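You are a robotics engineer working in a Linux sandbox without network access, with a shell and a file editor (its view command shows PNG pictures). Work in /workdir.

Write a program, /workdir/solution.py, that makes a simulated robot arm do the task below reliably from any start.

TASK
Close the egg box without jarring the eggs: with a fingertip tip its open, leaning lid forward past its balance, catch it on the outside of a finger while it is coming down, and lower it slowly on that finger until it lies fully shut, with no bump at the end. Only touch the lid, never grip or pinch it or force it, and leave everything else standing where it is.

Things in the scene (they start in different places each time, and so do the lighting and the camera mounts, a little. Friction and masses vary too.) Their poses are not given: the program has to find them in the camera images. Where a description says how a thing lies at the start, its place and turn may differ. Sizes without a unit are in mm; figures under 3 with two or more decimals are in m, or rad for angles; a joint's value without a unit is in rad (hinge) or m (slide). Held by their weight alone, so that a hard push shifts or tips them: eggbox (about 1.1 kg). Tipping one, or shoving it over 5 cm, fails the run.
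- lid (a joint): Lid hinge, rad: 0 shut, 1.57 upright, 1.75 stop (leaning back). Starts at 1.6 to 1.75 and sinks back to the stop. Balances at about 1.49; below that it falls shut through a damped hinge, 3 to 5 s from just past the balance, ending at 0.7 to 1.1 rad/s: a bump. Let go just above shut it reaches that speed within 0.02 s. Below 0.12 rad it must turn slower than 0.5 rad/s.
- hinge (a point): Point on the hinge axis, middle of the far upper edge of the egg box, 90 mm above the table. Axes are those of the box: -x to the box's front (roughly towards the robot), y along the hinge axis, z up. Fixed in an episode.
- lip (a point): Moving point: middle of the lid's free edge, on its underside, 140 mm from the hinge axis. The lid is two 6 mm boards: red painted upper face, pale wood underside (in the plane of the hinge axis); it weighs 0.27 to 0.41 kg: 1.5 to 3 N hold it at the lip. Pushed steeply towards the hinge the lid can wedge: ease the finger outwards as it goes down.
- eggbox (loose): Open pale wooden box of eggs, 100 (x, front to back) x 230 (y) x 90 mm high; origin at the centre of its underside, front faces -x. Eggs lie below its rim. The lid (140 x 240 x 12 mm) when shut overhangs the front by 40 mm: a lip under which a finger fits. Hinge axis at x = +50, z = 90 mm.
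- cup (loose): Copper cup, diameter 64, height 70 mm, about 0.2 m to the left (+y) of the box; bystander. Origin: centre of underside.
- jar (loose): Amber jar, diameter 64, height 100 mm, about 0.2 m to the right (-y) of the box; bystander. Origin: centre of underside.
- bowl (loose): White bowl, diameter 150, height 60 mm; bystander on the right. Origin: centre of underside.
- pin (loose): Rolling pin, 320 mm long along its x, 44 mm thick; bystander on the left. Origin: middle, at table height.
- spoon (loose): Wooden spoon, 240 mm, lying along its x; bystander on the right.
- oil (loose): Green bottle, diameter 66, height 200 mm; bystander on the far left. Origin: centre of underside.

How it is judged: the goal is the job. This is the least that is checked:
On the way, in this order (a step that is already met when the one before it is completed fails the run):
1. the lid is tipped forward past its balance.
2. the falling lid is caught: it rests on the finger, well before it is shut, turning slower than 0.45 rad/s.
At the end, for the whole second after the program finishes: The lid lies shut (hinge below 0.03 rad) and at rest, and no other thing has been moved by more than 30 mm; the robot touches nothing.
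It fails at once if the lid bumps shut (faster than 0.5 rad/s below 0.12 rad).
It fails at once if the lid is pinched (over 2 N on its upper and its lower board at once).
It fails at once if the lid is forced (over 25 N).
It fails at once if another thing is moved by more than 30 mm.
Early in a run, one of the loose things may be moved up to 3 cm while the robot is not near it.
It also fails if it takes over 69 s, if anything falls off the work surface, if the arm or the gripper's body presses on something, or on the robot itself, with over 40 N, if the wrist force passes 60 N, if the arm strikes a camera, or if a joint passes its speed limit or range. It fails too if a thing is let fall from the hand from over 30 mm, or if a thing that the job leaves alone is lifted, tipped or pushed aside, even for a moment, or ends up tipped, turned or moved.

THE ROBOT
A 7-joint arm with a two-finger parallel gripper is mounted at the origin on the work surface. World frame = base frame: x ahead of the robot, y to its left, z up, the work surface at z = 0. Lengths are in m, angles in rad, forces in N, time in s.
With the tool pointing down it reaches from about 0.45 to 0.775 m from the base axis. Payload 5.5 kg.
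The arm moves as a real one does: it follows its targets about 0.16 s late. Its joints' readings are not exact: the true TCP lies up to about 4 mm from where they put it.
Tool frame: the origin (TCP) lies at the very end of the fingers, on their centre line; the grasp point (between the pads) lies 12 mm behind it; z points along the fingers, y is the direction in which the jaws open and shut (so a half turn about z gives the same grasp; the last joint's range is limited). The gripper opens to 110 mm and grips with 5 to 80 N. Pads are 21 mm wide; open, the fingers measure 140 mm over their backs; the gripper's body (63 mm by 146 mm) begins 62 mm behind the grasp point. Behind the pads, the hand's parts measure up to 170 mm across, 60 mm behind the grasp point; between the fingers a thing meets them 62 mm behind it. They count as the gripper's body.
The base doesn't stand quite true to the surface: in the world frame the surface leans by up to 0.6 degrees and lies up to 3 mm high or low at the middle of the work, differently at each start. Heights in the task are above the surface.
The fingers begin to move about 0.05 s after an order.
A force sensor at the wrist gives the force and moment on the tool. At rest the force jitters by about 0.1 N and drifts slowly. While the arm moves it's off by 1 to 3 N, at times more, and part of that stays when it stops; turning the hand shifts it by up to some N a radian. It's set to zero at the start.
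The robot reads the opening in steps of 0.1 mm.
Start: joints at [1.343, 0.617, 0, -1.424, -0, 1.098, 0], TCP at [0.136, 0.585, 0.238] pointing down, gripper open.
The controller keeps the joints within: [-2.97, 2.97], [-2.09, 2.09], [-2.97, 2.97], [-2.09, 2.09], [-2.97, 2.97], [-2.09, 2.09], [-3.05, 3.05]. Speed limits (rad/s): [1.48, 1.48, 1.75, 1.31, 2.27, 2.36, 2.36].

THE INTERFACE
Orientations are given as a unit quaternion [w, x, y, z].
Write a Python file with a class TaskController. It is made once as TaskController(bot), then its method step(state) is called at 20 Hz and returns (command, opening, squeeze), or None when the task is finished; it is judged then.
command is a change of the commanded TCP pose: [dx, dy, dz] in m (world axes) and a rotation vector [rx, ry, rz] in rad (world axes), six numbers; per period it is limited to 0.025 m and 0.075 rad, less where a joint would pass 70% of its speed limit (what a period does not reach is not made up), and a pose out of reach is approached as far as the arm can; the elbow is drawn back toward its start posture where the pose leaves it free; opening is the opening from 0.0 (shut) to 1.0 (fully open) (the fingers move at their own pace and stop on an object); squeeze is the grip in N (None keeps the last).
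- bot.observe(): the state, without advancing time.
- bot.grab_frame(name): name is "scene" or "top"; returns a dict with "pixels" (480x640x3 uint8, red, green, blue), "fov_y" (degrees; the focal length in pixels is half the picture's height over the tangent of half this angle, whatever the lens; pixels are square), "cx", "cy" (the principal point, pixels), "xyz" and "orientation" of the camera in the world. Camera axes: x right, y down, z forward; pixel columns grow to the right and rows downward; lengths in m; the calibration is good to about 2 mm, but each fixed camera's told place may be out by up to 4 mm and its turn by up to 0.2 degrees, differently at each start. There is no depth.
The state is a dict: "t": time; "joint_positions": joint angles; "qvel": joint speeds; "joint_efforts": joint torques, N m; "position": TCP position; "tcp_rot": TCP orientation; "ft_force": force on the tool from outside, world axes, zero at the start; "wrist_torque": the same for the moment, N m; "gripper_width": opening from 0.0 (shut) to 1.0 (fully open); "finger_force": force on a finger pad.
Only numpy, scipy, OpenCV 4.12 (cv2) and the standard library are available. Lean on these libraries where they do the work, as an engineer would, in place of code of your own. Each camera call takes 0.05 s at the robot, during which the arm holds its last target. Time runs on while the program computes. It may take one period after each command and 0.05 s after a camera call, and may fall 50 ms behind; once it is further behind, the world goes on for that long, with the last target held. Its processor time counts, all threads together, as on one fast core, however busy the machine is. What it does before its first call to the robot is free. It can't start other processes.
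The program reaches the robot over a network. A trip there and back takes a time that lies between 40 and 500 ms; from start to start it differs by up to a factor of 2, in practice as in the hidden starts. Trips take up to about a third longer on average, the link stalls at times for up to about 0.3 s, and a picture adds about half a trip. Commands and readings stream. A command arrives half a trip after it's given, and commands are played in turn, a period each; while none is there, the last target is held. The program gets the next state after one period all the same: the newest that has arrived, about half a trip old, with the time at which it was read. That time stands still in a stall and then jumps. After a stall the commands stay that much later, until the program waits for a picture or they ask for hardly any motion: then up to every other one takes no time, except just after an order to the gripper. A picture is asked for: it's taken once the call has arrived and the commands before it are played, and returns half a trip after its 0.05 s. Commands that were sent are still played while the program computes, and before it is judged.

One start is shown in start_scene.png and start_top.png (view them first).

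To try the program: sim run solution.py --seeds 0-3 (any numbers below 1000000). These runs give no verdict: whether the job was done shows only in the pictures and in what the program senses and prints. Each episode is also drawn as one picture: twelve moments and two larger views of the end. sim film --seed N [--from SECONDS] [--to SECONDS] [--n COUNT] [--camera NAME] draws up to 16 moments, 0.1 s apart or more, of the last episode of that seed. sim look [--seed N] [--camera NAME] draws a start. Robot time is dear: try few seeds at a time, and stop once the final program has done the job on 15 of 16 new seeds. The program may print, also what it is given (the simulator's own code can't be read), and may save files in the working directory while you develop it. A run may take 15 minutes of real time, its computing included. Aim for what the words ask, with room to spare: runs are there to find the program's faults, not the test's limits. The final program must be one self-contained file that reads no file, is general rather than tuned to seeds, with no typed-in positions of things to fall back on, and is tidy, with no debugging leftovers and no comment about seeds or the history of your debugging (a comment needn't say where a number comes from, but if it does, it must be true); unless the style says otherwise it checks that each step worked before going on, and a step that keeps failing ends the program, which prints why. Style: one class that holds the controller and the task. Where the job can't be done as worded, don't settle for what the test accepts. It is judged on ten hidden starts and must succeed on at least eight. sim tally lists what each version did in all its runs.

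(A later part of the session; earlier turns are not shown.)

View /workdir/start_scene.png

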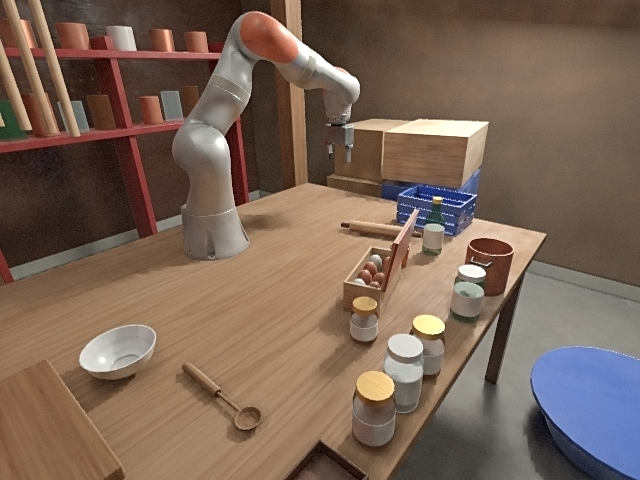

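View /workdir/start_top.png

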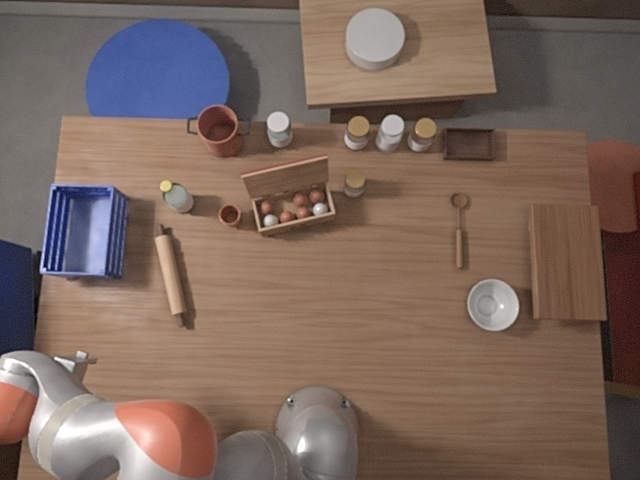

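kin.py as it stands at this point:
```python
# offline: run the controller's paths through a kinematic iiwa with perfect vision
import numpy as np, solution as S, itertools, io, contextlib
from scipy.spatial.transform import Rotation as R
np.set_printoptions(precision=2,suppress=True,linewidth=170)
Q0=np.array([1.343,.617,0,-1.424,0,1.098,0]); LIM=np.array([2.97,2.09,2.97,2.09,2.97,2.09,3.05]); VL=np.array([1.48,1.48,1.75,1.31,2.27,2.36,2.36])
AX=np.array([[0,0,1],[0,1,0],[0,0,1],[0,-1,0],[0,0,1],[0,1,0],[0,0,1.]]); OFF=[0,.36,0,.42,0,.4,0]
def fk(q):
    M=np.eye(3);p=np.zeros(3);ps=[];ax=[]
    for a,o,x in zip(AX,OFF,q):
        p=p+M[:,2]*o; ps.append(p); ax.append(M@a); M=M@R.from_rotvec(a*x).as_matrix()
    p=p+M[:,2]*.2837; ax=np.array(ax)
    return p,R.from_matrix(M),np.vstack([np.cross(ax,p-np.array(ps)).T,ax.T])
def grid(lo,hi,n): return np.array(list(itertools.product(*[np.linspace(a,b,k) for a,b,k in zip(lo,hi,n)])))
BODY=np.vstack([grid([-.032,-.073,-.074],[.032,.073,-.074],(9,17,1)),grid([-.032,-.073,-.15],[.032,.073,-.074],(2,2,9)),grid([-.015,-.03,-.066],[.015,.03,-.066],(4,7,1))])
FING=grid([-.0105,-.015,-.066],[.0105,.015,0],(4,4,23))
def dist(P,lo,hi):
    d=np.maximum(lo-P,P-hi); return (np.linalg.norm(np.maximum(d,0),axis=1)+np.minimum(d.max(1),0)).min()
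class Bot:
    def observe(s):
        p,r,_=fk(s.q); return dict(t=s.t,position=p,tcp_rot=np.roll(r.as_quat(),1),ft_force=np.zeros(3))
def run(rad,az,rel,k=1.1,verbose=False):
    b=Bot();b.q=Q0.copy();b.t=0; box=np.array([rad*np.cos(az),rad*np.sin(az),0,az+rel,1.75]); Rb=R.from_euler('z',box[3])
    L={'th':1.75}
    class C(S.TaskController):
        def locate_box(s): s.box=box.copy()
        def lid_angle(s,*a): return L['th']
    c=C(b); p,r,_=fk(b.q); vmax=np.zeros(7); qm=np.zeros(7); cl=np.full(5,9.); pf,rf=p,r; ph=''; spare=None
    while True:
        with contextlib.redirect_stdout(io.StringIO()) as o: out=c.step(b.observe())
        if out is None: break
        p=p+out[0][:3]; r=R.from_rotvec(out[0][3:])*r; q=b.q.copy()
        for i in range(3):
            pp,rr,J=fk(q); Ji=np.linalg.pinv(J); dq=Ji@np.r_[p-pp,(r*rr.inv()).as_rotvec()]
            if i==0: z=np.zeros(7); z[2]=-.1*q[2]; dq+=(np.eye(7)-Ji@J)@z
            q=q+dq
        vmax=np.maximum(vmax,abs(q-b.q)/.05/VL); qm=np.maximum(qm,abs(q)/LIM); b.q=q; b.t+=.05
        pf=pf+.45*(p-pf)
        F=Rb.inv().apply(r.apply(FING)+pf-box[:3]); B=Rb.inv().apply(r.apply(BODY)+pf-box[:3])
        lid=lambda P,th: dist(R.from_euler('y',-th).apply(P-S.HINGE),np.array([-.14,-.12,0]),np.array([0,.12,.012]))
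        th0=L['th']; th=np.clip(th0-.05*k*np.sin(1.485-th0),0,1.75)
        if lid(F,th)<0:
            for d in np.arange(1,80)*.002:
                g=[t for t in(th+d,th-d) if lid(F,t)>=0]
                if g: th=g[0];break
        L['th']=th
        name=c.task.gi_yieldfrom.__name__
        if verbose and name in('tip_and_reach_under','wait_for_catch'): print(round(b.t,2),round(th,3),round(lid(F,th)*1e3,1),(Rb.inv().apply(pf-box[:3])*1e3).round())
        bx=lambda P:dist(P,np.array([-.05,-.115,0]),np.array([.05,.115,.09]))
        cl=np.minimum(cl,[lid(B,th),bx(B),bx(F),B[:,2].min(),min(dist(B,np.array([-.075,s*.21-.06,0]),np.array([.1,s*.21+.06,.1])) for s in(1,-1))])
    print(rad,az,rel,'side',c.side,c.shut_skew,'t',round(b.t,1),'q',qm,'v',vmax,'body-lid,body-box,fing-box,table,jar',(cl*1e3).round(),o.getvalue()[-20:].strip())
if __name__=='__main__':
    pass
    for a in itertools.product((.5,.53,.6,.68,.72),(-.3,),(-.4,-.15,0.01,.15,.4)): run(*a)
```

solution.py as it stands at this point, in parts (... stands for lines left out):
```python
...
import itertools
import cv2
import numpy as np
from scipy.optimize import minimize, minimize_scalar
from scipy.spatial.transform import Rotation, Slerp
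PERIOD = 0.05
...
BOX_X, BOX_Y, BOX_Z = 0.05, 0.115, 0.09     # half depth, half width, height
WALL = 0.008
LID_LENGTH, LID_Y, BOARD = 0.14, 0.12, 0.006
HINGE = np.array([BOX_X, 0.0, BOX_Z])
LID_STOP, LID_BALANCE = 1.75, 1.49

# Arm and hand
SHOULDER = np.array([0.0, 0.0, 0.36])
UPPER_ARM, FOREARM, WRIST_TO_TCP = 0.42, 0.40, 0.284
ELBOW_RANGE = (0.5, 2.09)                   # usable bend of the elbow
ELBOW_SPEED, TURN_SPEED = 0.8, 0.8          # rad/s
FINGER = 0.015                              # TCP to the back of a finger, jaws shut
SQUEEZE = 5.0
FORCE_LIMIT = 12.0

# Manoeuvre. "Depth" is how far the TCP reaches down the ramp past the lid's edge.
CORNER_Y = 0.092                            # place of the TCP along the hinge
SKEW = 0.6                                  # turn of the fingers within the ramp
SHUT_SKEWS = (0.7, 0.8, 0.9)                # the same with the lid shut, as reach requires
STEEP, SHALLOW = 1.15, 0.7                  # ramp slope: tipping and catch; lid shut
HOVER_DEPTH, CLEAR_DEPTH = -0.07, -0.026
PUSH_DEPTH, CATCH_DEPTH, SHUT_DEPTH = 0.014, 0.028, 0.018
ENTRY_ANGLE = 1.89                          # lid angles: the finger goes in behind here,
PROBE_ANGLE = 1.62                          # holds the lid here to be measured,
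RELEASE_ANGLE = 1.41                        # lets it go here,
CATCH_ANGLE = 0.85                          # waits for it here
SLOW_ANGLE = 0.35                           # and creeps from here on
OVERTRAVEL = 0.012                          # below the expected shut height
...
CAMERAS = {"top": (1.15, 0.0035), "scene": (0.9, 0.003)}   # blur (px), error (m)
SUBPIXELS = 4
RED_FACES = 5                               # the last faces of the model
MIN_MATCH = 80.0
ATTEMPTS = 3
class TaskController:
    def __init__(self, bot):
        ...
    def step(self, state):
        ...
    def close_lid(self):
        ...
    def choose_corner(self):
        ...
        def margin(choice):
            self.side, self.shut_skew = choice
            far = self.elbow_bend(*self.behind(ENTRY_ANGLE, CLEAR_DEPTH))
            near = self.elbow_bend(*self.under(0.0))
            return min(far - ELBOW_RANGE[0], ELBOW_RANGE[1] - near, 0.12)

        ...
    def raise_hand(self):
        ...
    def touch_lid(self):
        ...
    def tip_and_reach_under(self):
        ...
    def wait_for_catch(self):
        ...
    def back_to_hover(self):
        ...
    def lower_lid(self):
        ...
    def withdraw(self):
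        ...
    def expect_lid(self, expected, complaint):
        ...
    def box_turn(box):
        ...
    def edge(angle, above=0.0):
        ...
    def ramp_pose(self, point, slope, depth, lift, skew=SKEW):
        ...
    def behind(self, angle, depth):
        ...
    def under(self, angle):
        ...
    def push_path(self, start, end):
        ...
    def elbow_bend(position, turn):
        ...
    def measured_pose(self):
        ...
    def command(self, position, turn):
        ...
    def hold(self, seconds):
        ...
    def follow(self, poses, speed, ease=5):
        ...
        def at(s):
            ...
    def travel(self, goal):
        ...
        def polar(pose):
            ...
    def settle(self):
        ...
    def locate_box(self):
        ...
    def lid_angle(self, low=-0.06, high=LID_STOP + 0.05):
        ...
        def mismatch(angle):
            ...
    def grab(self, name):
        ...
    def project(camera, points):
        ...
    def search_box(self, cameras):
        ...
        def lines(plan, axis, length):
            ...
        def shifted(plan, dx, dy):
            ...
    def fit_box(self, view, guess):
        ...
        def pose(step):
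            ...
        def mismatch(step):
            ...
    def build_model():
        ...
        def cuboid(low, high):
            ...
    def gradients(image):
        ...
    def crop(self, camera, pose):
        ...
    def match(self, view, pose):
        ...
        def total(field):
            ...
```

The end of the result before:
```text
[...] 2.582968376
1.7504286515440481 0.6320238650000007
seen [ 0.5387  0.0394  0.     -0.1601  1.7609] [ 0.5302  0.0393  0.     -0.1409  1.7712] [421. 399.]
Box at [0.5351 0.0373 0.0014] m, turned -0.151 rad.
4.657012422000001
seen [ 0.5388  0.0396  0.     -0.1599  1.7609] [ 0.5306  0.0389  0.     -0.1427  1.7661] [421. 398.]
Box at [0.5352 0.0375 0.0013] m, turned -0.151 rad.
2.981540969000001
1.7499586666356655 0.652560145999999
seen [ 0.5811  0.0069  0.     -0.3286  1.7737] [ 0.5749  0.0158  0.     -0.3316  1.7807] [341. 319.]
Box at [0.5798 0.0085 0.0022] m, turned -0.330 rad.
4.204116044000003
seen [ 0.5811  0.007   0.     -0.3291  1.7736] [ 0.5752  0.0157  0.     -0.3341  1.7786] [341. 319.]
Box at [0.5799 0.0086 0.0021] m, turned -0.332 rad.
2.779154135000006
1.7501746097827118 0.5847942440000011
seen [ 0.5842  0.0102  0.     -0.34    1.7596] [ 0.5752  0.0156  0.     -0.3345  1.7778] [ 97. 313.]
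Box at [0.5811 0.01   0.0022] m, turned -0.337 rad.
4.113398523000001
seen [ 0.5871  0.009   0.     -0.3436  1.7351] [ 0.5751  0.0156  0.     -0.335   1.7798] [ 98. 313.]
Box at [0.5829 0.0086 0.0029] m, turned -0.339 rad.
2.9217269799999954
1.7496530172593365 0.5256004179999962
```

```bash
cd /workdir; sed -i 's/ELBOW_RANGE = (0.5, 2.09) /ELBOW_RANGE = (0.35, 2.09)/; s/ELBOW_RANGE\[1\] - near, 0.12)/ELBOW_RANGE[1] - near, 0.07)/' solution.py
cat > tail.py <<'E'

import pickle, os
_Base = TaskController
class TaskController(_Base):
    def __init__(s, bot):
        s.log=[]; s.frames=[]; super().__init__(bot)
    def grab(s,n):
        c=super().grab(n); s.frames.append((s.state['t'],dict(c,pixels=c['pixels'].astype(np.uint8)),dict(s.seen))); return c
    def step(s,st):
        o=super().step(st)
        g=s.task.gi_yieldfrom; ph=g.__name__ if g else 'end'
        if not s.log or s.log[-1][0]!=ph: print('  t=%.1f'%st['t'],ph,'side',s.side,s.shut_skew,st['joint_positions'].round(2),st['ft_force'].round(1))
        s.log.append((ph,st,s.target[0]))
        if o is None:
            i=0
            while os.path.exists(f'data/r{i}.pkl'): i+=1
            pickle.dump((s.log,s.frames,s.box),open(f'data/r{i}.pkl','wb')); print('saved',i)
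        return o
E
cat solution.py tail.py > dev.py; sim run dev.py --seeds 2-3
```

```text
seed 2: ran (32.67 s, 6.57 s of it while the program computed)
  peaks (forces smoothed over 0.04 s; joint_speed as a share of its limit): {'wrist_N': 3.23, 'joint_speed': 0.41}
  printed:
      t=0.0 raise_hand side 1 0.7 [ 1.34  0.62  0.   -1.42 -0.    1.1   0.  ] [0. 0. 0.]
    seen [ 0.5387  0.0397  0.     -0.16    1.76  ] [ 0.5302  0.039   0.     -0.1409  1.7726] [418. 393.]
    Box at [0.535  0.0375 0.0013] m, turned -0.150 rad.
      t=1.1 travel side 1 0.7 [ 1.34  0.54 -0.   -1.31 -0.    1.29  0.  ] [-0.2 -0.7  0.8]
    seen [ 0.5389  0.0396  0.     -0.165   1.7608] [ 0.5301  0.0389  0.     -0.1462  1.7763] [347. 323.]
    Box at [0.535  0.0374 0.0014] m, turned -0.156 rad.
      t=7.7 touch_lid side 1 0.7 [ 0.72  0.7  -0.37 -1.35 -0.52  1.2  -0.65] [ 0.1 -0.7 -0.1]
    Lid held at 1.629 rad.
      t=13.5 tip_and_reach_under side 1 0.7 [ 0.69  0.83 -0.37 -1.35 -0.51  1.1  -0.6 ] [ 0.4 -0.2  0.7]
    Lid seen at 1.173 rad.
      t=16.5 wait_for_catch side 1 0.7 [ 0.89  0.73 -0.37 -1.73 -0.56  0.96 -0.31] [ 0.1 -0.3 -0.1]
    Lid seen at 0.860 rad.
    Lid seen at 0.861 rad.
      t=18.9 lower_lid side 1 0.7 [ 0.89  0.73 -0.37 -1.73 -0.56  0.96 -0.31] [-0.7 -0.1 -0.9]
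    Lid seen at 0.381 rad, expected at 0.35.
      t=27.4 withdraw side 1 0.7 [ 1.24  1.12 -0.54 -1.82 -0.73  0.81  0.46] [-0.5 -0.3  0.4]
    Lid seen at 0.001 rad, expected at 0.00.
    Done: the lid is shut.
      t=30.1 end side 1 0.7 [ 1.31  1.07 -0.49 -1.84 -0.69  0.9   0.48] [-0.3  0.3  0.3]
    saved 0
seed 3: ran (35.19 s, 9.78 s of it while the program computed)
  peaks (forces smoothed over 0.04 s; joint_speed as a share of its limit): {'wrist_N': 3.26, 'joint_speed': 0.53}
  printed:
      t=0.0 raise_hand side 1 0.7 [ 1.34  0.62 -0.   -1.42  0.    1.1   0.  ] [0. 0. 0.]
    seen [ 0.6455 -0.0987  0.     -0.0869  1.7553] [ 0.6469 -0.1001  0.     -0.0775  1.7416] [377. 382.]
    Box at [ 6.46e-01 -9.90e-02 -4.00e-04] m, turned -0.082 rad.
      t=1.0 travel side 1 0.7 [ 1.34  0.54  0.   -1.31 -0.    1.29  0.  ] [ 0.1 -0.  -0.4]
    seen [ 0.6454 -0.0986  0.     -0.0864  1.7531] [ 0.6468 -0.1003  0.     -0.0759  1.7416] [315. 321.]
    Box at [ 6.459e-01 -9.900e-02 -4.000e-04] m, turned -0.081 rad.
      t=10.1 touch_lid side 1 0.7 [ 0.45  0.8  -0.38 -1.2  -0.49  1.04 -0.93] [-0.  -0.  -0.8]
    Lid held at 1.622 rad.
      t=16.8 tip_and_reach_under side 1 0.7 [ 0.44  0.92 -0.39 -1.18 -0.48  0.95 -0.88] [ 0.3  0.3 -0.7]
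    Lid seen at 1.264 rad.
      t=19.7 wait_for_catch side 1 0.7 [ 0.63  0.79 -0.46 -1.67 -0.61  0.72 -0.59] [ 0.3 -0.  -0.3]
    Lid seen at 0.854 rad.
    Lid seen at 0.853 rad.
      t=22.0 lower_lid side 1 0.7 [ 0.63  0.79 -0.46 -1.67 -0.61  0.72 -0.59] [-0.5  0.1 -0.9]
    Lid seen at 0.370 rad, expected at 0.35.
      t=30.2 withdraw side 1 0.7 [ 1.14  1.34 -0.89 -1.87 -0.64  0.31  0.26] [ 0.1 -0.4  0. ]
    Lid seen at -0.003 rad, expected at 0.00.
    Done: the lid is shut.
      t=32.9 end side 1 0.7 [ 1.26  1.28 -0.89 -1.95 -0.59  0.36  0.24] [ 0.1 -0.2 -0.1]
    saved 1
seed 2 drawn, picture: /workdir/pics/film_7_2.png
seed 3 drawn, picture: /workdir/pics/film_7_3.png
2 run
```

View /workdir/pics/film_7_3.png

```bash
cd /workdir; sim film --seed 3 --from 17.5 --to 21.5 --n 16; sim film --seed 3 --from 24 --to 33 --n 12
```

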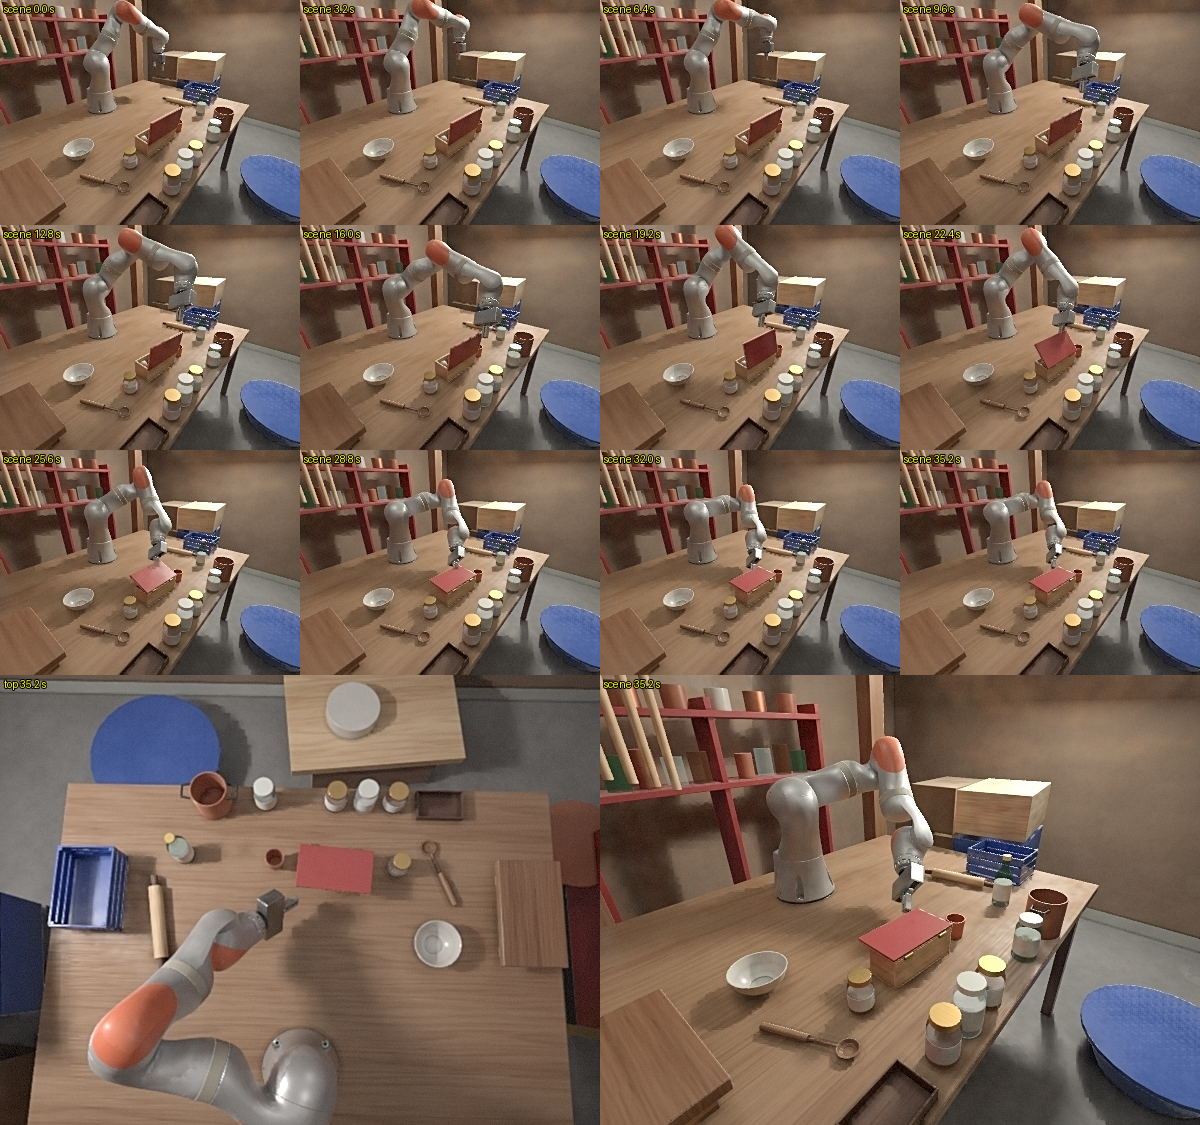

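```text
picture: /workdir/pics/part_0_3.png
picture: /workdir/pics/part_1_3.png
```

View /workdir/pics/part_0_3.png

```bash
cd /workdir; cat > ns.py <<'E'
import pickle,numpy as np
from kin import *
for i in (0,1):
    log,fr,box=pickle.load(open(f'data/r{i}.pkl','rb'))
    print('run',i)
    for k in range(0,len(log)-12,25):
        q=log[k][1]['joint_positions']; q2=log[k+10][1]['joint_positions']; p,r,J=fk((q+q2)/2)
        n=np.linalg.svd(J)[2][-1]; n*=np.sign(n[2])
        print(log[k][0][:8],q,n,'dn %.4f'%(n@(q2-q)),'pull %.3f'%(n@(Q0-q)),'j3 %.3f'%(-n[2]*q[2]),'move %.3f'%np.linalg.norm(q2-q))
log=pickle.load(open('data/r1.pkl','rb'))[0]
for ph,st,p in log:
    if ph in('lower_lid','withdraw') and round(st['t']*20)%4==0: print(round(st['t'],1),(st['position']*1e3).round(),st['ft_force'])
E
python ns.py
```

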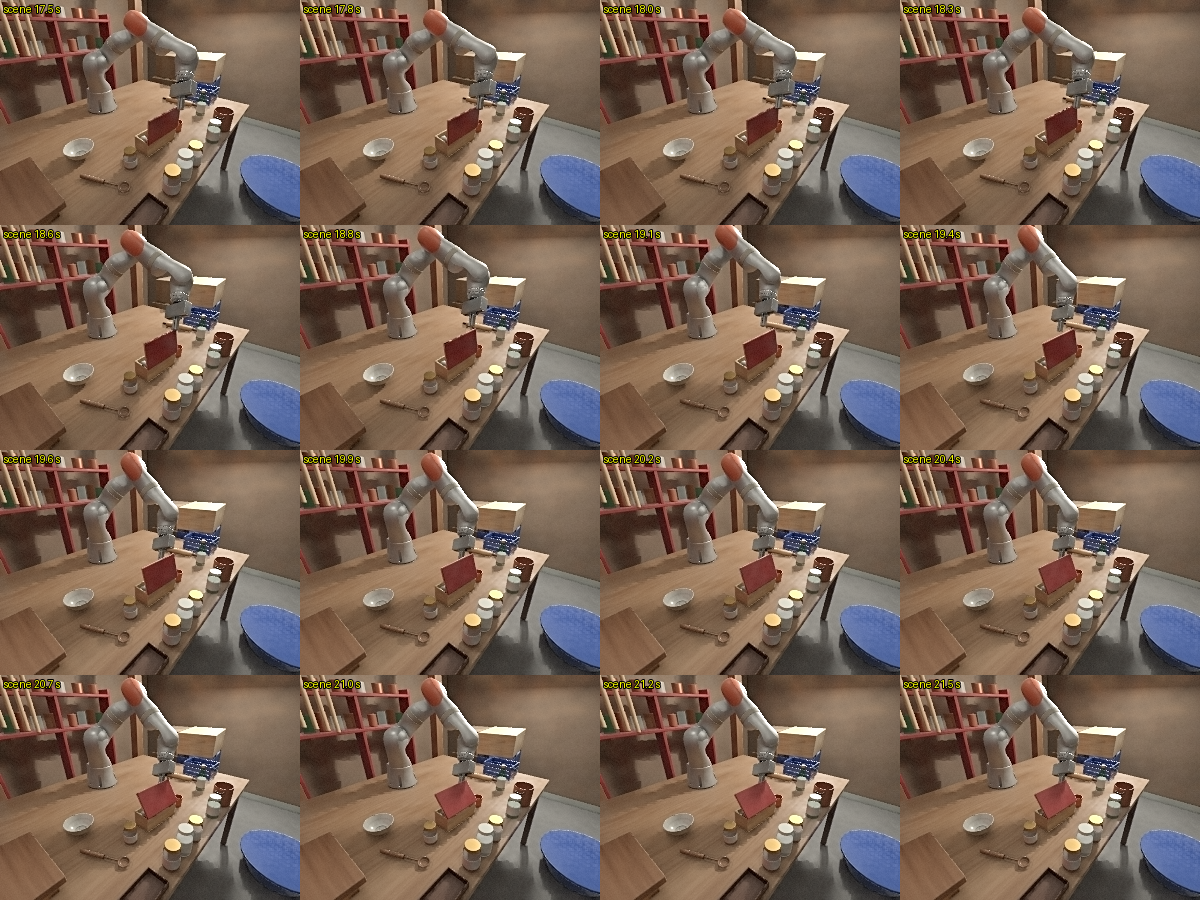

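```text
run 0
raise_ha [ 1.34  0.62  0.   -1.42 -0.    1.1   0.  ] [-0.46  0.    0.7   0.   -0.45 -0.    0.31] dn 0.0000 pull -0.000 j3 -0.000 move 0.020
travel [ 1.34  0.54  0.   -1.31  0.    1.3  -0.  ] [-0.48 -0.    0.74 -0.   -0.39  0.    0.27] dn 0.0001 pull -0.001 j3 -0.000 move 0.042
travel [ 1.2   0.58 -0.09 -1.22 -0.12  1.4  -0.17] [-0.44 -0.03  0.75 -0.   -0.41  0.04  0.26] dn 0.0023 pull -0.014 j3 0.069 move 0.201
travel [ 0.94  0.65 -0.25 -1.22 -0.34  1.38 -0.47] [-0.43 -0.08  0.73 -0.   -0.44  0.11  0.27] dn 0.0026 pull -0.042 j3 0.180 move 0.211
travel [ 0.72  0.7  -0.37 -1.35 -0.52  1.2  -0.65] [-0.42 -0.11  0.7  -0.   -0.47  0.15  0.29] dn 0.0028 pull -0.065 j3 0.259 move 0.026
touch_li [ 0.66  0.82 -0.36 -1.27 -0.5   1.15 -0.65] [-0.37 -0.11  0.67  0.   -0.53  0.15  0.3 ] dn -0.0016 pull -0.069 j3 0.244 move 0.030
touch_li [ 0.64  0.9  -0.36 -1.24 -0.49  1.11 -0.64] [-0.36 -0.11  0.66 -0.   -0.55  0.15  0.31] dn -0.0019 pull -0.065 j3 0.238 move 0.069
tip_and_ [ 0.7   0.82 -0.37 -1.35 -0.51  1.1  -0.6 ] [-0.39 -0.11  0.66 -0.   -0.52  0.16  0.32] dn 0.0007 pull -0.061 j3 0.246 move 0.051
tip_and_ [ 0.76  0.72 -0.38 -1.47 -0.53  1.11 -0.56] [-0.46 -0.11  0.67 -0.   -0.45  0.17  0.31] dn 0.0088 pull -0.059 j3 0.258 move 0.349
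wait_for [ 0.89  0.73 -0.37 -1.73 -0.56  0.96 -0.31] [-0.45 -0.12  0.63 -0.   -0.48  0.18  0.35] dn 0.0009 pull -0.092 j3 0.234 move 0.006
lower_li [ 0.99  0.77 -0.42 -1.79 -0.62  0.91 -0.13] [-0.44 -0.15  0.59 -0.   -0.5   0.22  0.37] dn 0.0026 pull -0.105 j3 0.249 move 0.165
lower_li [ 1.13  0.9  -0.49 -1.85 -0.69  0.84  0.16] [-0.41 -0.17  0.55 -0.   -0.53  0.25  0.4 ] dn 0.0031 pull -0.137 j3 0.270 move 0.023
lower_li [ 1.17  0.95 -0.51 -1.85 -0.71  0.83  0.25] [-0.4  -0.18  0.53  0.   -0.55  0.26  0.4 ] dn 0.0029 pull -0.160 j3 0.268 move 0.056
lower_li [ 1.21  1.03 -0.53 -1.84 -0.72  0.82  0.36] [-0.38 -0.19  0.5   0.   -0.57  0.27  0.41] dn 0.0034 pull -0.185 j3 0.266 move 0.054
lower_li [ 1.25  1.1  -0.54 -1.83 -0.73  0.82  0.45] [-0.37 -0.2   0.49  0.   -0.58  0.27  0.42] dn 0.0039 pull -0.212 j3 0.263 move 0.023
withdraw [ 1.25  1.13 -0.53 -1.82 -0.72  0.81  0.47] [-0.37 -0.2   0.48  0.   -0.58  0.27  0.42] dn 0.0020 pull -0.226 j3 0.256 move 0.021
withdraw [ 1.28  1.11 -0.52 -1.85 -0.72  0.83  0.5 ] [-0.39 -0.19  0.5   0.   -0.57  0.27  0.42] dn 0.0024 pull -0.213 j3 0.258 move 0.080
run 1
raise_ha [ 1.34  0.62 -0.   -1.42  0.    1.1   0.  ] [-0.46 -0.    0.71 -0.   -0.44 -0.    0.3 ] dn -0.0000 pull 0.000 j3 0.000 move 0.080
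travel [ 1.34  0.54 -0.   -1.31 -0.    1.3  -0.  ] [-0.47 -0.    0.74 -0.   -0.4   0.01  0.27] dn 0.0004 pull -0.001 j3 0.000 move 0.120
travel [ 1.12  0.63 -0.12 -1.14 -0.15  1.39 -0.28] [-0.41 -0.04  0.74  0.   -0.45  0.05  0.26] dn 0.0020 pull -0.014 j3 0.087 move 0.208
travel [ 0.83  0.72 -0.24 -1.09 -0.31  1.34 -0.61] [-0.38 -0.07  0.72  0.   -0.51  0.09  0.27] dn 0.0017 pull -0.030 j3 0.173 move 0.207
travel [ 0.52  0.78 -0.36 -1.17 -0.46  1.11 -0.88] [-0.36 -0.1   0.68  0.   -0.55  0.13  0.29] dn 0.0019 pull -0.036 j3 0.240 move 0.124
touch_li [ 0.42  0.88 -0.37 -1.13 -0.48  1.03 -0.93] [-0.32 -0.1   0.65  0.   -0.6   0.13  0.29] dn -0.0019 pull -0.033 j3 0.242 move 0.067
touch_li [ 0.4   0.96 -0.37 -1.06 -0.47  1.01 -0.93] [-0.3  -0.09  0.64  0.   -0.62  0.13  0.29] dn -0.0029 pull -0.025 j3 0.235 move 0.058
touch_li [ 0.42  0.95 -0.38 -1.12 -0.48  0.97 -0.89] [-0.32 -0.1   0.63  0.   -0.61  0.13  0.31] dn 0.0004 pull -0.014 j3 0.239 move 0.075
tip_and_ [ 0.46  0.88 -0.4  -1.26 -0.5   0.93 -0.85] [-0.35 -0.11  0.63  0.   -0.58  0.15  0.33] dn 0.0020 pull -0.014 j3 0.250 move 0.093
tip_and_ [ 0.65  0.71 -0.47 -1.69 -0.61  0.76 -0.62] [-0.4  -0.14  0.58  0.   -0.55  0.18  0.39] dn 0.0034 pull -0.031 j3 0.271 move 0.097
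lower_li [ 0.66  0.79 -0.49 -1.69 -0.63  0.69 -0.54] [-0.36 -0.15  0.53 -0.   -0.59  0.2   0.42] dn 0.0018 pull -0.033 j3 0.257 move 0.226
lower_li [ 0.88  0.93 -0.68 -1.84 -0.74  0.5  -0.15] [-0.27 -0.19  0.39 -0.   -0.67  0.21  0.5 ] dn -0.0025 pull -0.085 j3 0.266 move 0.180
lower_li [ 0.99  1.05 -0.78 -1.87 -0.75  0.42  0.01] [-0.22 -0.19  0.32 -0.   -0.69  0.19  0.54] dn -0.0070 pull -0.138 j3 0.249 move 0.083
lower_li [ 1.07  1.16 -0.84 -1.88 -0.72  0.36  0.13] [-0.18 -0.19  0.26 -0.   -0.71  0.17  0.57] dn -0.0123 pull -0.196 j3 0.217 move 0.077
lower_li [ 1.13  1.28 -0.89 -1.88 -0.67  0.32  0.23] [-0.15 -0.17  0.22  0.   -0.73  0.15  0.59] dn -0.0102 pull -0.239 j3 0.191 move 0.053
withdraw [ 1.14  1.34 -0.89 -1.86 -0.64  0.31  0.26] [-0.14 -0.17  0.2   0.   -0.73  0.13  0.6 ] dn -0.0108 pull -0.246 j3 0.178 move 0.022
withdraw [ 1.18  1.35 -0.9  -1.9  -0.61  0.29  0.26] [-0.13 -0.16  0.18  0.   -0.73  0.12  0.61] dn -0.0066 pull -0.244 j3 0.166 move 0.021
22.0 [609.  -4. 163.] [-0.53  0.13 -0.87]
22.8 [609.  -4. 163.] [-0.53  0.19 -1.03]
23.0 [608.  -4. 163.] [ 0.26  0.25 -0.85]
23.2 [606.  -3. 160.] [ 0.19 -0.21 -0.39]
23.4 [601.  -3. 156.] [ 0.02 -0.46 -1.18]
23.6 [597.  -3. 151.] [ 0.11 -0.25 -1.01]
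23.8 [592.  -2. 145.] [-0.2   0.34 -0.81]
24.0 [589.  -2. 140.] [ 0.01 -0.07 -1.3 ]
24.2 [585.  -2. 134.] [ 0.29 -0.16 -1.24]
24.4 [582.  -1. 128.] [-0.27 -0.   -1.21]
24.6 [579.  -1. 122.] [ 0.11 -0.18 -0.88]
24.8 [576.  -1. 115.] [-0.14  0.29 -1.77]
25.0 [575.  -1. 112.] [-0.24  0.47 -1.75]
26.0 [574.  -1. 111.] [-0.23  0.2  -1.83]
26.2 [574.  -1. 111.] [ 0.35  0.53 -1.52]
26.2 [574.  -1. 110.] [ 0.15  0.41 -1.9 ]
26.4 [573.  -1. 108.] [ 0.41 -0.42 -1.64]
26.6 [573.  -1. 105.] [-0.02 -0.27 -1.81]
26.8 [572.  -1. 103.] [ 0.32 -0.41 -2.03]
26.8 [572.  -1. 103.] [ 0.19 -0.43 -1.47]
27.0 [571.  -1. 101.] [ 0.01 -0.41 -1.81]
27.0 [571.  -1. 100.] [-0.14 -0.35 -1.79]
27.2 [571.  -1.  98.] [-0.43 -0.5  -2.12]
27.4 [570.  -0.  95.] [-0.1  -0.3  -1.54]
27.4 [570.  -0.  95.] [-0.02 -0.15 -1.9 ]
27.6 [569.  -0.  92.] [ 0.82 -0.56 -2.13]
27.8 [569.  -0.  90.] [-0.39 -0.98 -1.5 ]
27.8 [569.  -0.  89.] [-0.01 -0.93 -1.69]
28.0 [569.  -0.  86.] [ 0.03 -0.48 -2.14]
28.2 [568.  -0.  84.] [ 0.07 -0.64 -1.95]
28.4 [568.  -0.  82.] [ 0.12 -0.44 -1.58]
28.4 [568.  -0.  81.] [ 0.44 -0.15 -1.48]
28.6 [568.  -0.  78.] [ 0.17 -0.28 -2.16]
28.8 [568.  -0.  76.] [ 0.25 -0.17 -1.43]
28.8 [568.  -0.  75.] [-0.06 -0.03 -1.95]
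29.0 [568.  -0.  73.] [ 0.1  -0.64 -1.81]
29.0 [568.  -0.  72.] [ 0.43 -0.3  -1.79]
29.2 [567.  -0.  70.] [ 0.15 -0.54 -1.97]
29.4 [567.  -0.  67.] [ 0.32 -0.18 -1.55]
29.6 [568.  -0.  64.] [ 0.25  0.01 -0.45]
29.8 [568.  -0.  61.] [-0.17 -0.17 -0.4 ]
30.0 [568.  -0.  59.] [0.01 0.13 0.31]
30.2 [568.  -0.  57.] [ 0.08 -0.37  0.02]
30.2 [568.  -0.  56.] [-0.08 -0.21 -0.23]
30.4 [567.  -0.  55.] [ 0.33 -0.52 -0.58]
30.6 [566.  -0.  55.] [ 0.21 -0.52 -0.37]
30.6 [566.  -0.  55.] [ 0.05 -0.5  -0.37]
30.8 [564.   0.  55.] [ 0.21 -0.19  0.18]
30.8 [563.   0.  55.] [-0.02  0.15 -0.06]
31.0 [560.   0.  55.] [-0.06  0.05 -0.18]
31.2 [558.   0.  55.] [ 0.12 -0.18 -0.1 ]
31.2 [558.   1.  55.] [-0.02  0.1  -0.15]
31.4 [555.   1.  55.] [ 0.42 -0.01 -0.49]
31.4 [555.   1.  55.] [ 0.03 -0.03 -0.25]
31.6 [552.   1.  55.] [ 0.12 -0.11 -0.27]
31.8 [550.   1.  55.] [-0.09 -0.53 -0.19]
31.8 [549.   1.  55.] [-0.08 -0.13 -0.26]
32.0 [547.   2.  55.] [ 0.24 -0.24 -0.53]
32.2 [545.   5.  57.] [-0.12 -0.29 -0.35]
32.2 [544.   6.  58.] [-0.25 -0.38 -0.25]
32.4 [539.  12.  62.] [-0.6  -0.58 -0.12]
32.4 [538.  14.  64.] [-0.28 -0.55  0.11]
32.6 [532.  22.  69.] [ 0.09 -0.76 -0.37]
32.8 [527.  28.  73.] [-0.28  0.31  0.34]
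```

```bash
cd /workdir; python - <<'E'
s=open('kin.py').read()
s=s.replace("-.1*q[2]","-.001*q[2]").replace("'q',qm,","'qend',b.q,'q',qm.max().round(2),").replace("'v',vmax,'body-lid,body-box,fing-box,table,jar'","'v',vmax.max().round(2),vmax.argmax()+1")
s=s.replace("product((.5,.53,.6,.68,.72),(-.3,),(-.4,-.15,0.01,.15,.4))","product((.52,.6,.68),(-.3,.3),(-.4,-.15,0.01,.15,.25,.4))")
s=s.replace("for a in itertools.product","import multiprocessing as mp; mp.Pool(4).starmap(run,itertools.product").replace(": run(*a)",")")
open('kin.py','w').write(s)
E
OMP_NUM_THREADS=1 python -u kin.py | sort
```

```text
0.52 -0.3 -0.15 side 1 0.7 t 20.2 qend [ 1.1   1.09 -0.6  -1.95 -0.64  0.77  0.47] q 0.94 v 0.45 4 [24. 59. 20. 22. 16.] e: the lid is shut.
0.52 -0.3 -0.4 side 1 0.7 t 20.3 qend [ 0.91  1.13 -0.53 -1.66 -0.48  1.06  0.35] q 0.82 v 0.42 4 [24. 59. 20. 22. 16.] e: the lid is shut.
0.52 -0.3 0.01 side 1 0.8 t 20.1 qend [ 1.17  1.12 -0.61 -2.04 -0.71  0.72  0.53] q 0.99 v 0.46 4 [23. 57. 20. 18.  9.] e: the lid is shut.
0.52 -0.3 0.15 side -1 0.7 t 20.8 qend [-0.91  0.99 -0.34 -1.95  1.33  1.38 -0.91] q 0.94 v 0.45 4 [24. 59. 20. 22. 16.] e: the lid is shut.
0.52 -0.3 0.25 side -1 0.7 t 20.8 qend [-0.91  1.02 -0.32 -1.84  1.24  1.41 -0.85] q 0.89 v 0.44 4 [24. 59. 20. 22. 16.] e: the lid is shut.
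0.52 -0.3 0.4 side -1 0.7 t 20.8 qend [-0.91  1.06 -0.29 -1.66  1.12  1.47 -0.77] q 0.82 v 0.42 4 [24. 59. 20. 22. 16.] e: the lid is shut.
0.52 0.3 -0.15 side 1 0.7 t 18.7 qend [ 1.55  1.02 -0.42 -1.95 -0.84  0.88  0.62] q 0.94 v 0.45 4 [24. 59. 20. 22. 16.] e: the lid is shut.
0.52 0.3 -0.4 side 1 0.7 t 18.9 qend [ 1.4   1.08 -0.38 -1.66 -0.62  1.12  0.46] q 0.82 v 0.42 4 [24. 59. 20. 22. 16.] e: the lid is shut.
0.52 0.3 0.01 side 1 0.8 t 18.6 qend [ 1.59  1.03 -0.4  -2.04 -0.94  0.86  0.71] q 0.99 v 0.46 4 [23. 57. 20. 18.  9.] e: the lid is shut.
0.52 0.3 0.15 side -1 0.7 t 19.5 qend [-0.42  0.97 -0.21 -1.95  1.26  1.28 -0.88] q 0.94 v 0.45 4 [24. 59. 20. 22. 16.] e: the lid is shut.
0.52 0.3 0.25 side -1 0.7 t 19.4 qend [-0.42  0.99 -0.19 -1.84  1.16  1.32 -0.81] q 0.89 v 0.44 4 [24. 59. 20. 22. 16.] e: the lid is shut.
0.52 0.3 0.4 side -1 0.7 t 19.3 qend [-0.4   1.04 -0.16 -1.66  1.03  1.39 -0.72] q 0.82 v 0.42 4 [24. 59. 20. 22. 16.] e: the lid is shut.
0.6 -0.3 -0.15 side 1 0.7 t 20.5 qend [ 0.97  1.15 -0.65 -1.79 -0.62  0.76  0.33] q 0.86 v 0.53 4 [24. 59. 20. 22. 16.] e: the lid is shut.
0.6 -0.3 -0.4 side 1 0.7 t 20.6 qend [ 0.78  1.2  -0.55 -1.46 -0.49  1.09  0.24] q 0.73 v 0.54 4 [24. 59. 20. 22. 16.] e: the lid is shut.
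0.6 -0.3 0.01 side 1 0.7 t 20.4 qend [ 1.12  1.18 -0.77 -1.99 -0.7   0.5   0.4 ] q 0.95 v 0.53 4 [24. 59. 20. 22. 16.] e: the lid is shut.
0.6 -0.3 0.15 side -1 0.7 t 21.1 qend [-0.88  1.01 -0.24 -1.79  1.36  1.31 -0.74] q 0.86 v 0.53 4 [24. 59. 20. 22. 16.] e: the lid is shut.
0.6 -0.3 0.25 side -1 0.7 t 21.1 qend [-0.89  1.05 -0.22 -1.67  1.25  1.35 -0.67] q 0.8 v 0.54 4 [24. 59. 20. 22. 16.] e: the lid is shut.
0.6 -0.3 0.4 side -1 0.7 t 21.0 qend [-0.9   1.11 -0.18 -1.46  1.11  1.43 -0.59] q 0.77 v 0.54 4 [24. 59. 20. 22. 16.] e: the lid is shut.
0.6 0.3 -0.15 side 1 0.7 t 18.9 qend [ 1.46  1.08 -0.5  -1.79 -0.81  0.84  0.46] q 0.86 v 0.53 4 [24. 59. 20. 22. 16.] e: the lid is shut.
0.6 0.3 -0.4 side 1 0.7 t 19.1 qend [ 1.3   1.16 -0.42 -1.46 -0.62  1.14  0.33] q 0.73 v 0.54 4 [24. 59. 20. 22. 16.] e: the lid is shut.
0.6 0.3 0.01 side 1 0.7 t 18.9 qend [ 1.57  1.07 -0.58 -1.99 -1.    0.64  0.63] q 0.95 v 0.53 4 [24. 59. 20. 22. 16.] e: the lid is shut.
0.6 0.3 0.15 side -1 0.7 t 19.6 qend [-0.39  1.   -0.1  -1.79  1.28  1.22 -0.72] q 0.86 v 0.53 4 [24. 59. 20. 22. 16.] e: the lid is shut.
0.6 0.3 0.25 side -1 0.7 t 19.5 qend [-0.39  1.03 -0.09 -1.67  1.17  1.27 -0.64] q 0.8 v 0.54 4 [24. 59. 20. 22. 16.] e: the lid is shut.
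0.6 0.3 0.4 side -1 0.7 t 19.5 qend [-0.38  1.1  -0.06 -1.46  1.02  1.37 -0.55] q 0.76 v 0.54 4 [24. 59. 20. 22. 16.] e: the lid is shut.
0.68 -0.3 -0.15 side 1 0.7 t 20.8 qend [ 0.84  1.2  -0.67 -1.61 -0.61  0.78  0.2 ] q 0.77 v 0.61 4 [24. 59. 20. 22. 16.] e: the lid is shut.
0.68 -0.3 -0.4 side -1 0.9 t 21.3 qend [-0.65  1.04 -0.28 -2.08  1.98  1.37 -0.85] q 1.0 v 0.55 4 [24. 55. 19. 13.  3.] e: the lid is shut.
0.68 -0.3 0.01 side 1 0.7 t 20.7 qend [ 0.98  1.23 -0.8  -1.82 -0.66  0.5   0.25] q 0.87 v 0.6 4 [24. 59. 20. 22. 16.] e: the lid is shut.
0.68 -0.3 0.15 side 1 0.7 t 20.6 qend [ 1.12  1.34 -0.96 -1.98 -0.61  0.2   0.23] q 0.95 v 0.6 4 [24. 59. 20. 22. 16.] e: the lid is shut.
0.68 -0.3 0.25 side 1 0.7 t 20.5 qend [ 1.2   1.46 -1.05 -2.09 -0.47 -0.02  0.13] q 1.0 v 0.59 4 [24. 59. 20. 22. 16.] e: the lid is shut.
0.68 -0.3 0.4 side 1 0.9 t 20.5 qend [ 1.26  1.59 -1.06 -2.08 -0.32  0.04  0.04] q 1.0 v 0.55 4 [24. 55. 19. 13.  3.] e: the lid is shut.
0.68 0.3 -0.15 side 1 0.7 t 19.2 qend [ 1.35  1.15 -0.54 -1.61 -0.77  0.84  0.31] q 0.77 v 0.61 4 [24. 59. 20. 22. 16.] e: the lid is shut.
0.68 0.3 -0.4 side -1 0.9 t 20.1 qend [-0.18  1.02 -0.15 -2.08  1.93  1.26 -0.89] q 1.0 v 0.55 4 [24. 55. 19. 13.  3.] e: the lid is shut.
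0.68 0.3 0.01 side 1 0.7 t 19.1 qend [ 1.48  1.14 -0.66 -1.82 -0.91  0.59  0.43] q 0.87 v 0.6 4 [24. 59. 20. 22. 16.] e: the lid is shut.
0.68 0.3 0.15 side 1 0.7 t 19.0 qend [ 1.65  1.25 -0.86 -1.98 -1.02  0.3   0.58] q 0.95 v 0.6 4 [24. 59. 20. 22. 16.] e: the lid is shut.
0.68 0.3 0.25 side 1 0.7 t 19.0 qend [ 1.8   1.47 -1.06 -2.09 -0.88 -0.03  0.55] q 1.0 v 0.59 4 [24. 59. 20. 22. 16.] e: the lid is shut.
0.68 0.3 0.4 side 1 0.9 t 18.9 qend [ 1.85  1.57 -1.04 -2.08 -0.76  0.05  0.47] q 1.0 v 0.55 4 [24. 55. 19. 13.  3.] e: the lid is shut.
```

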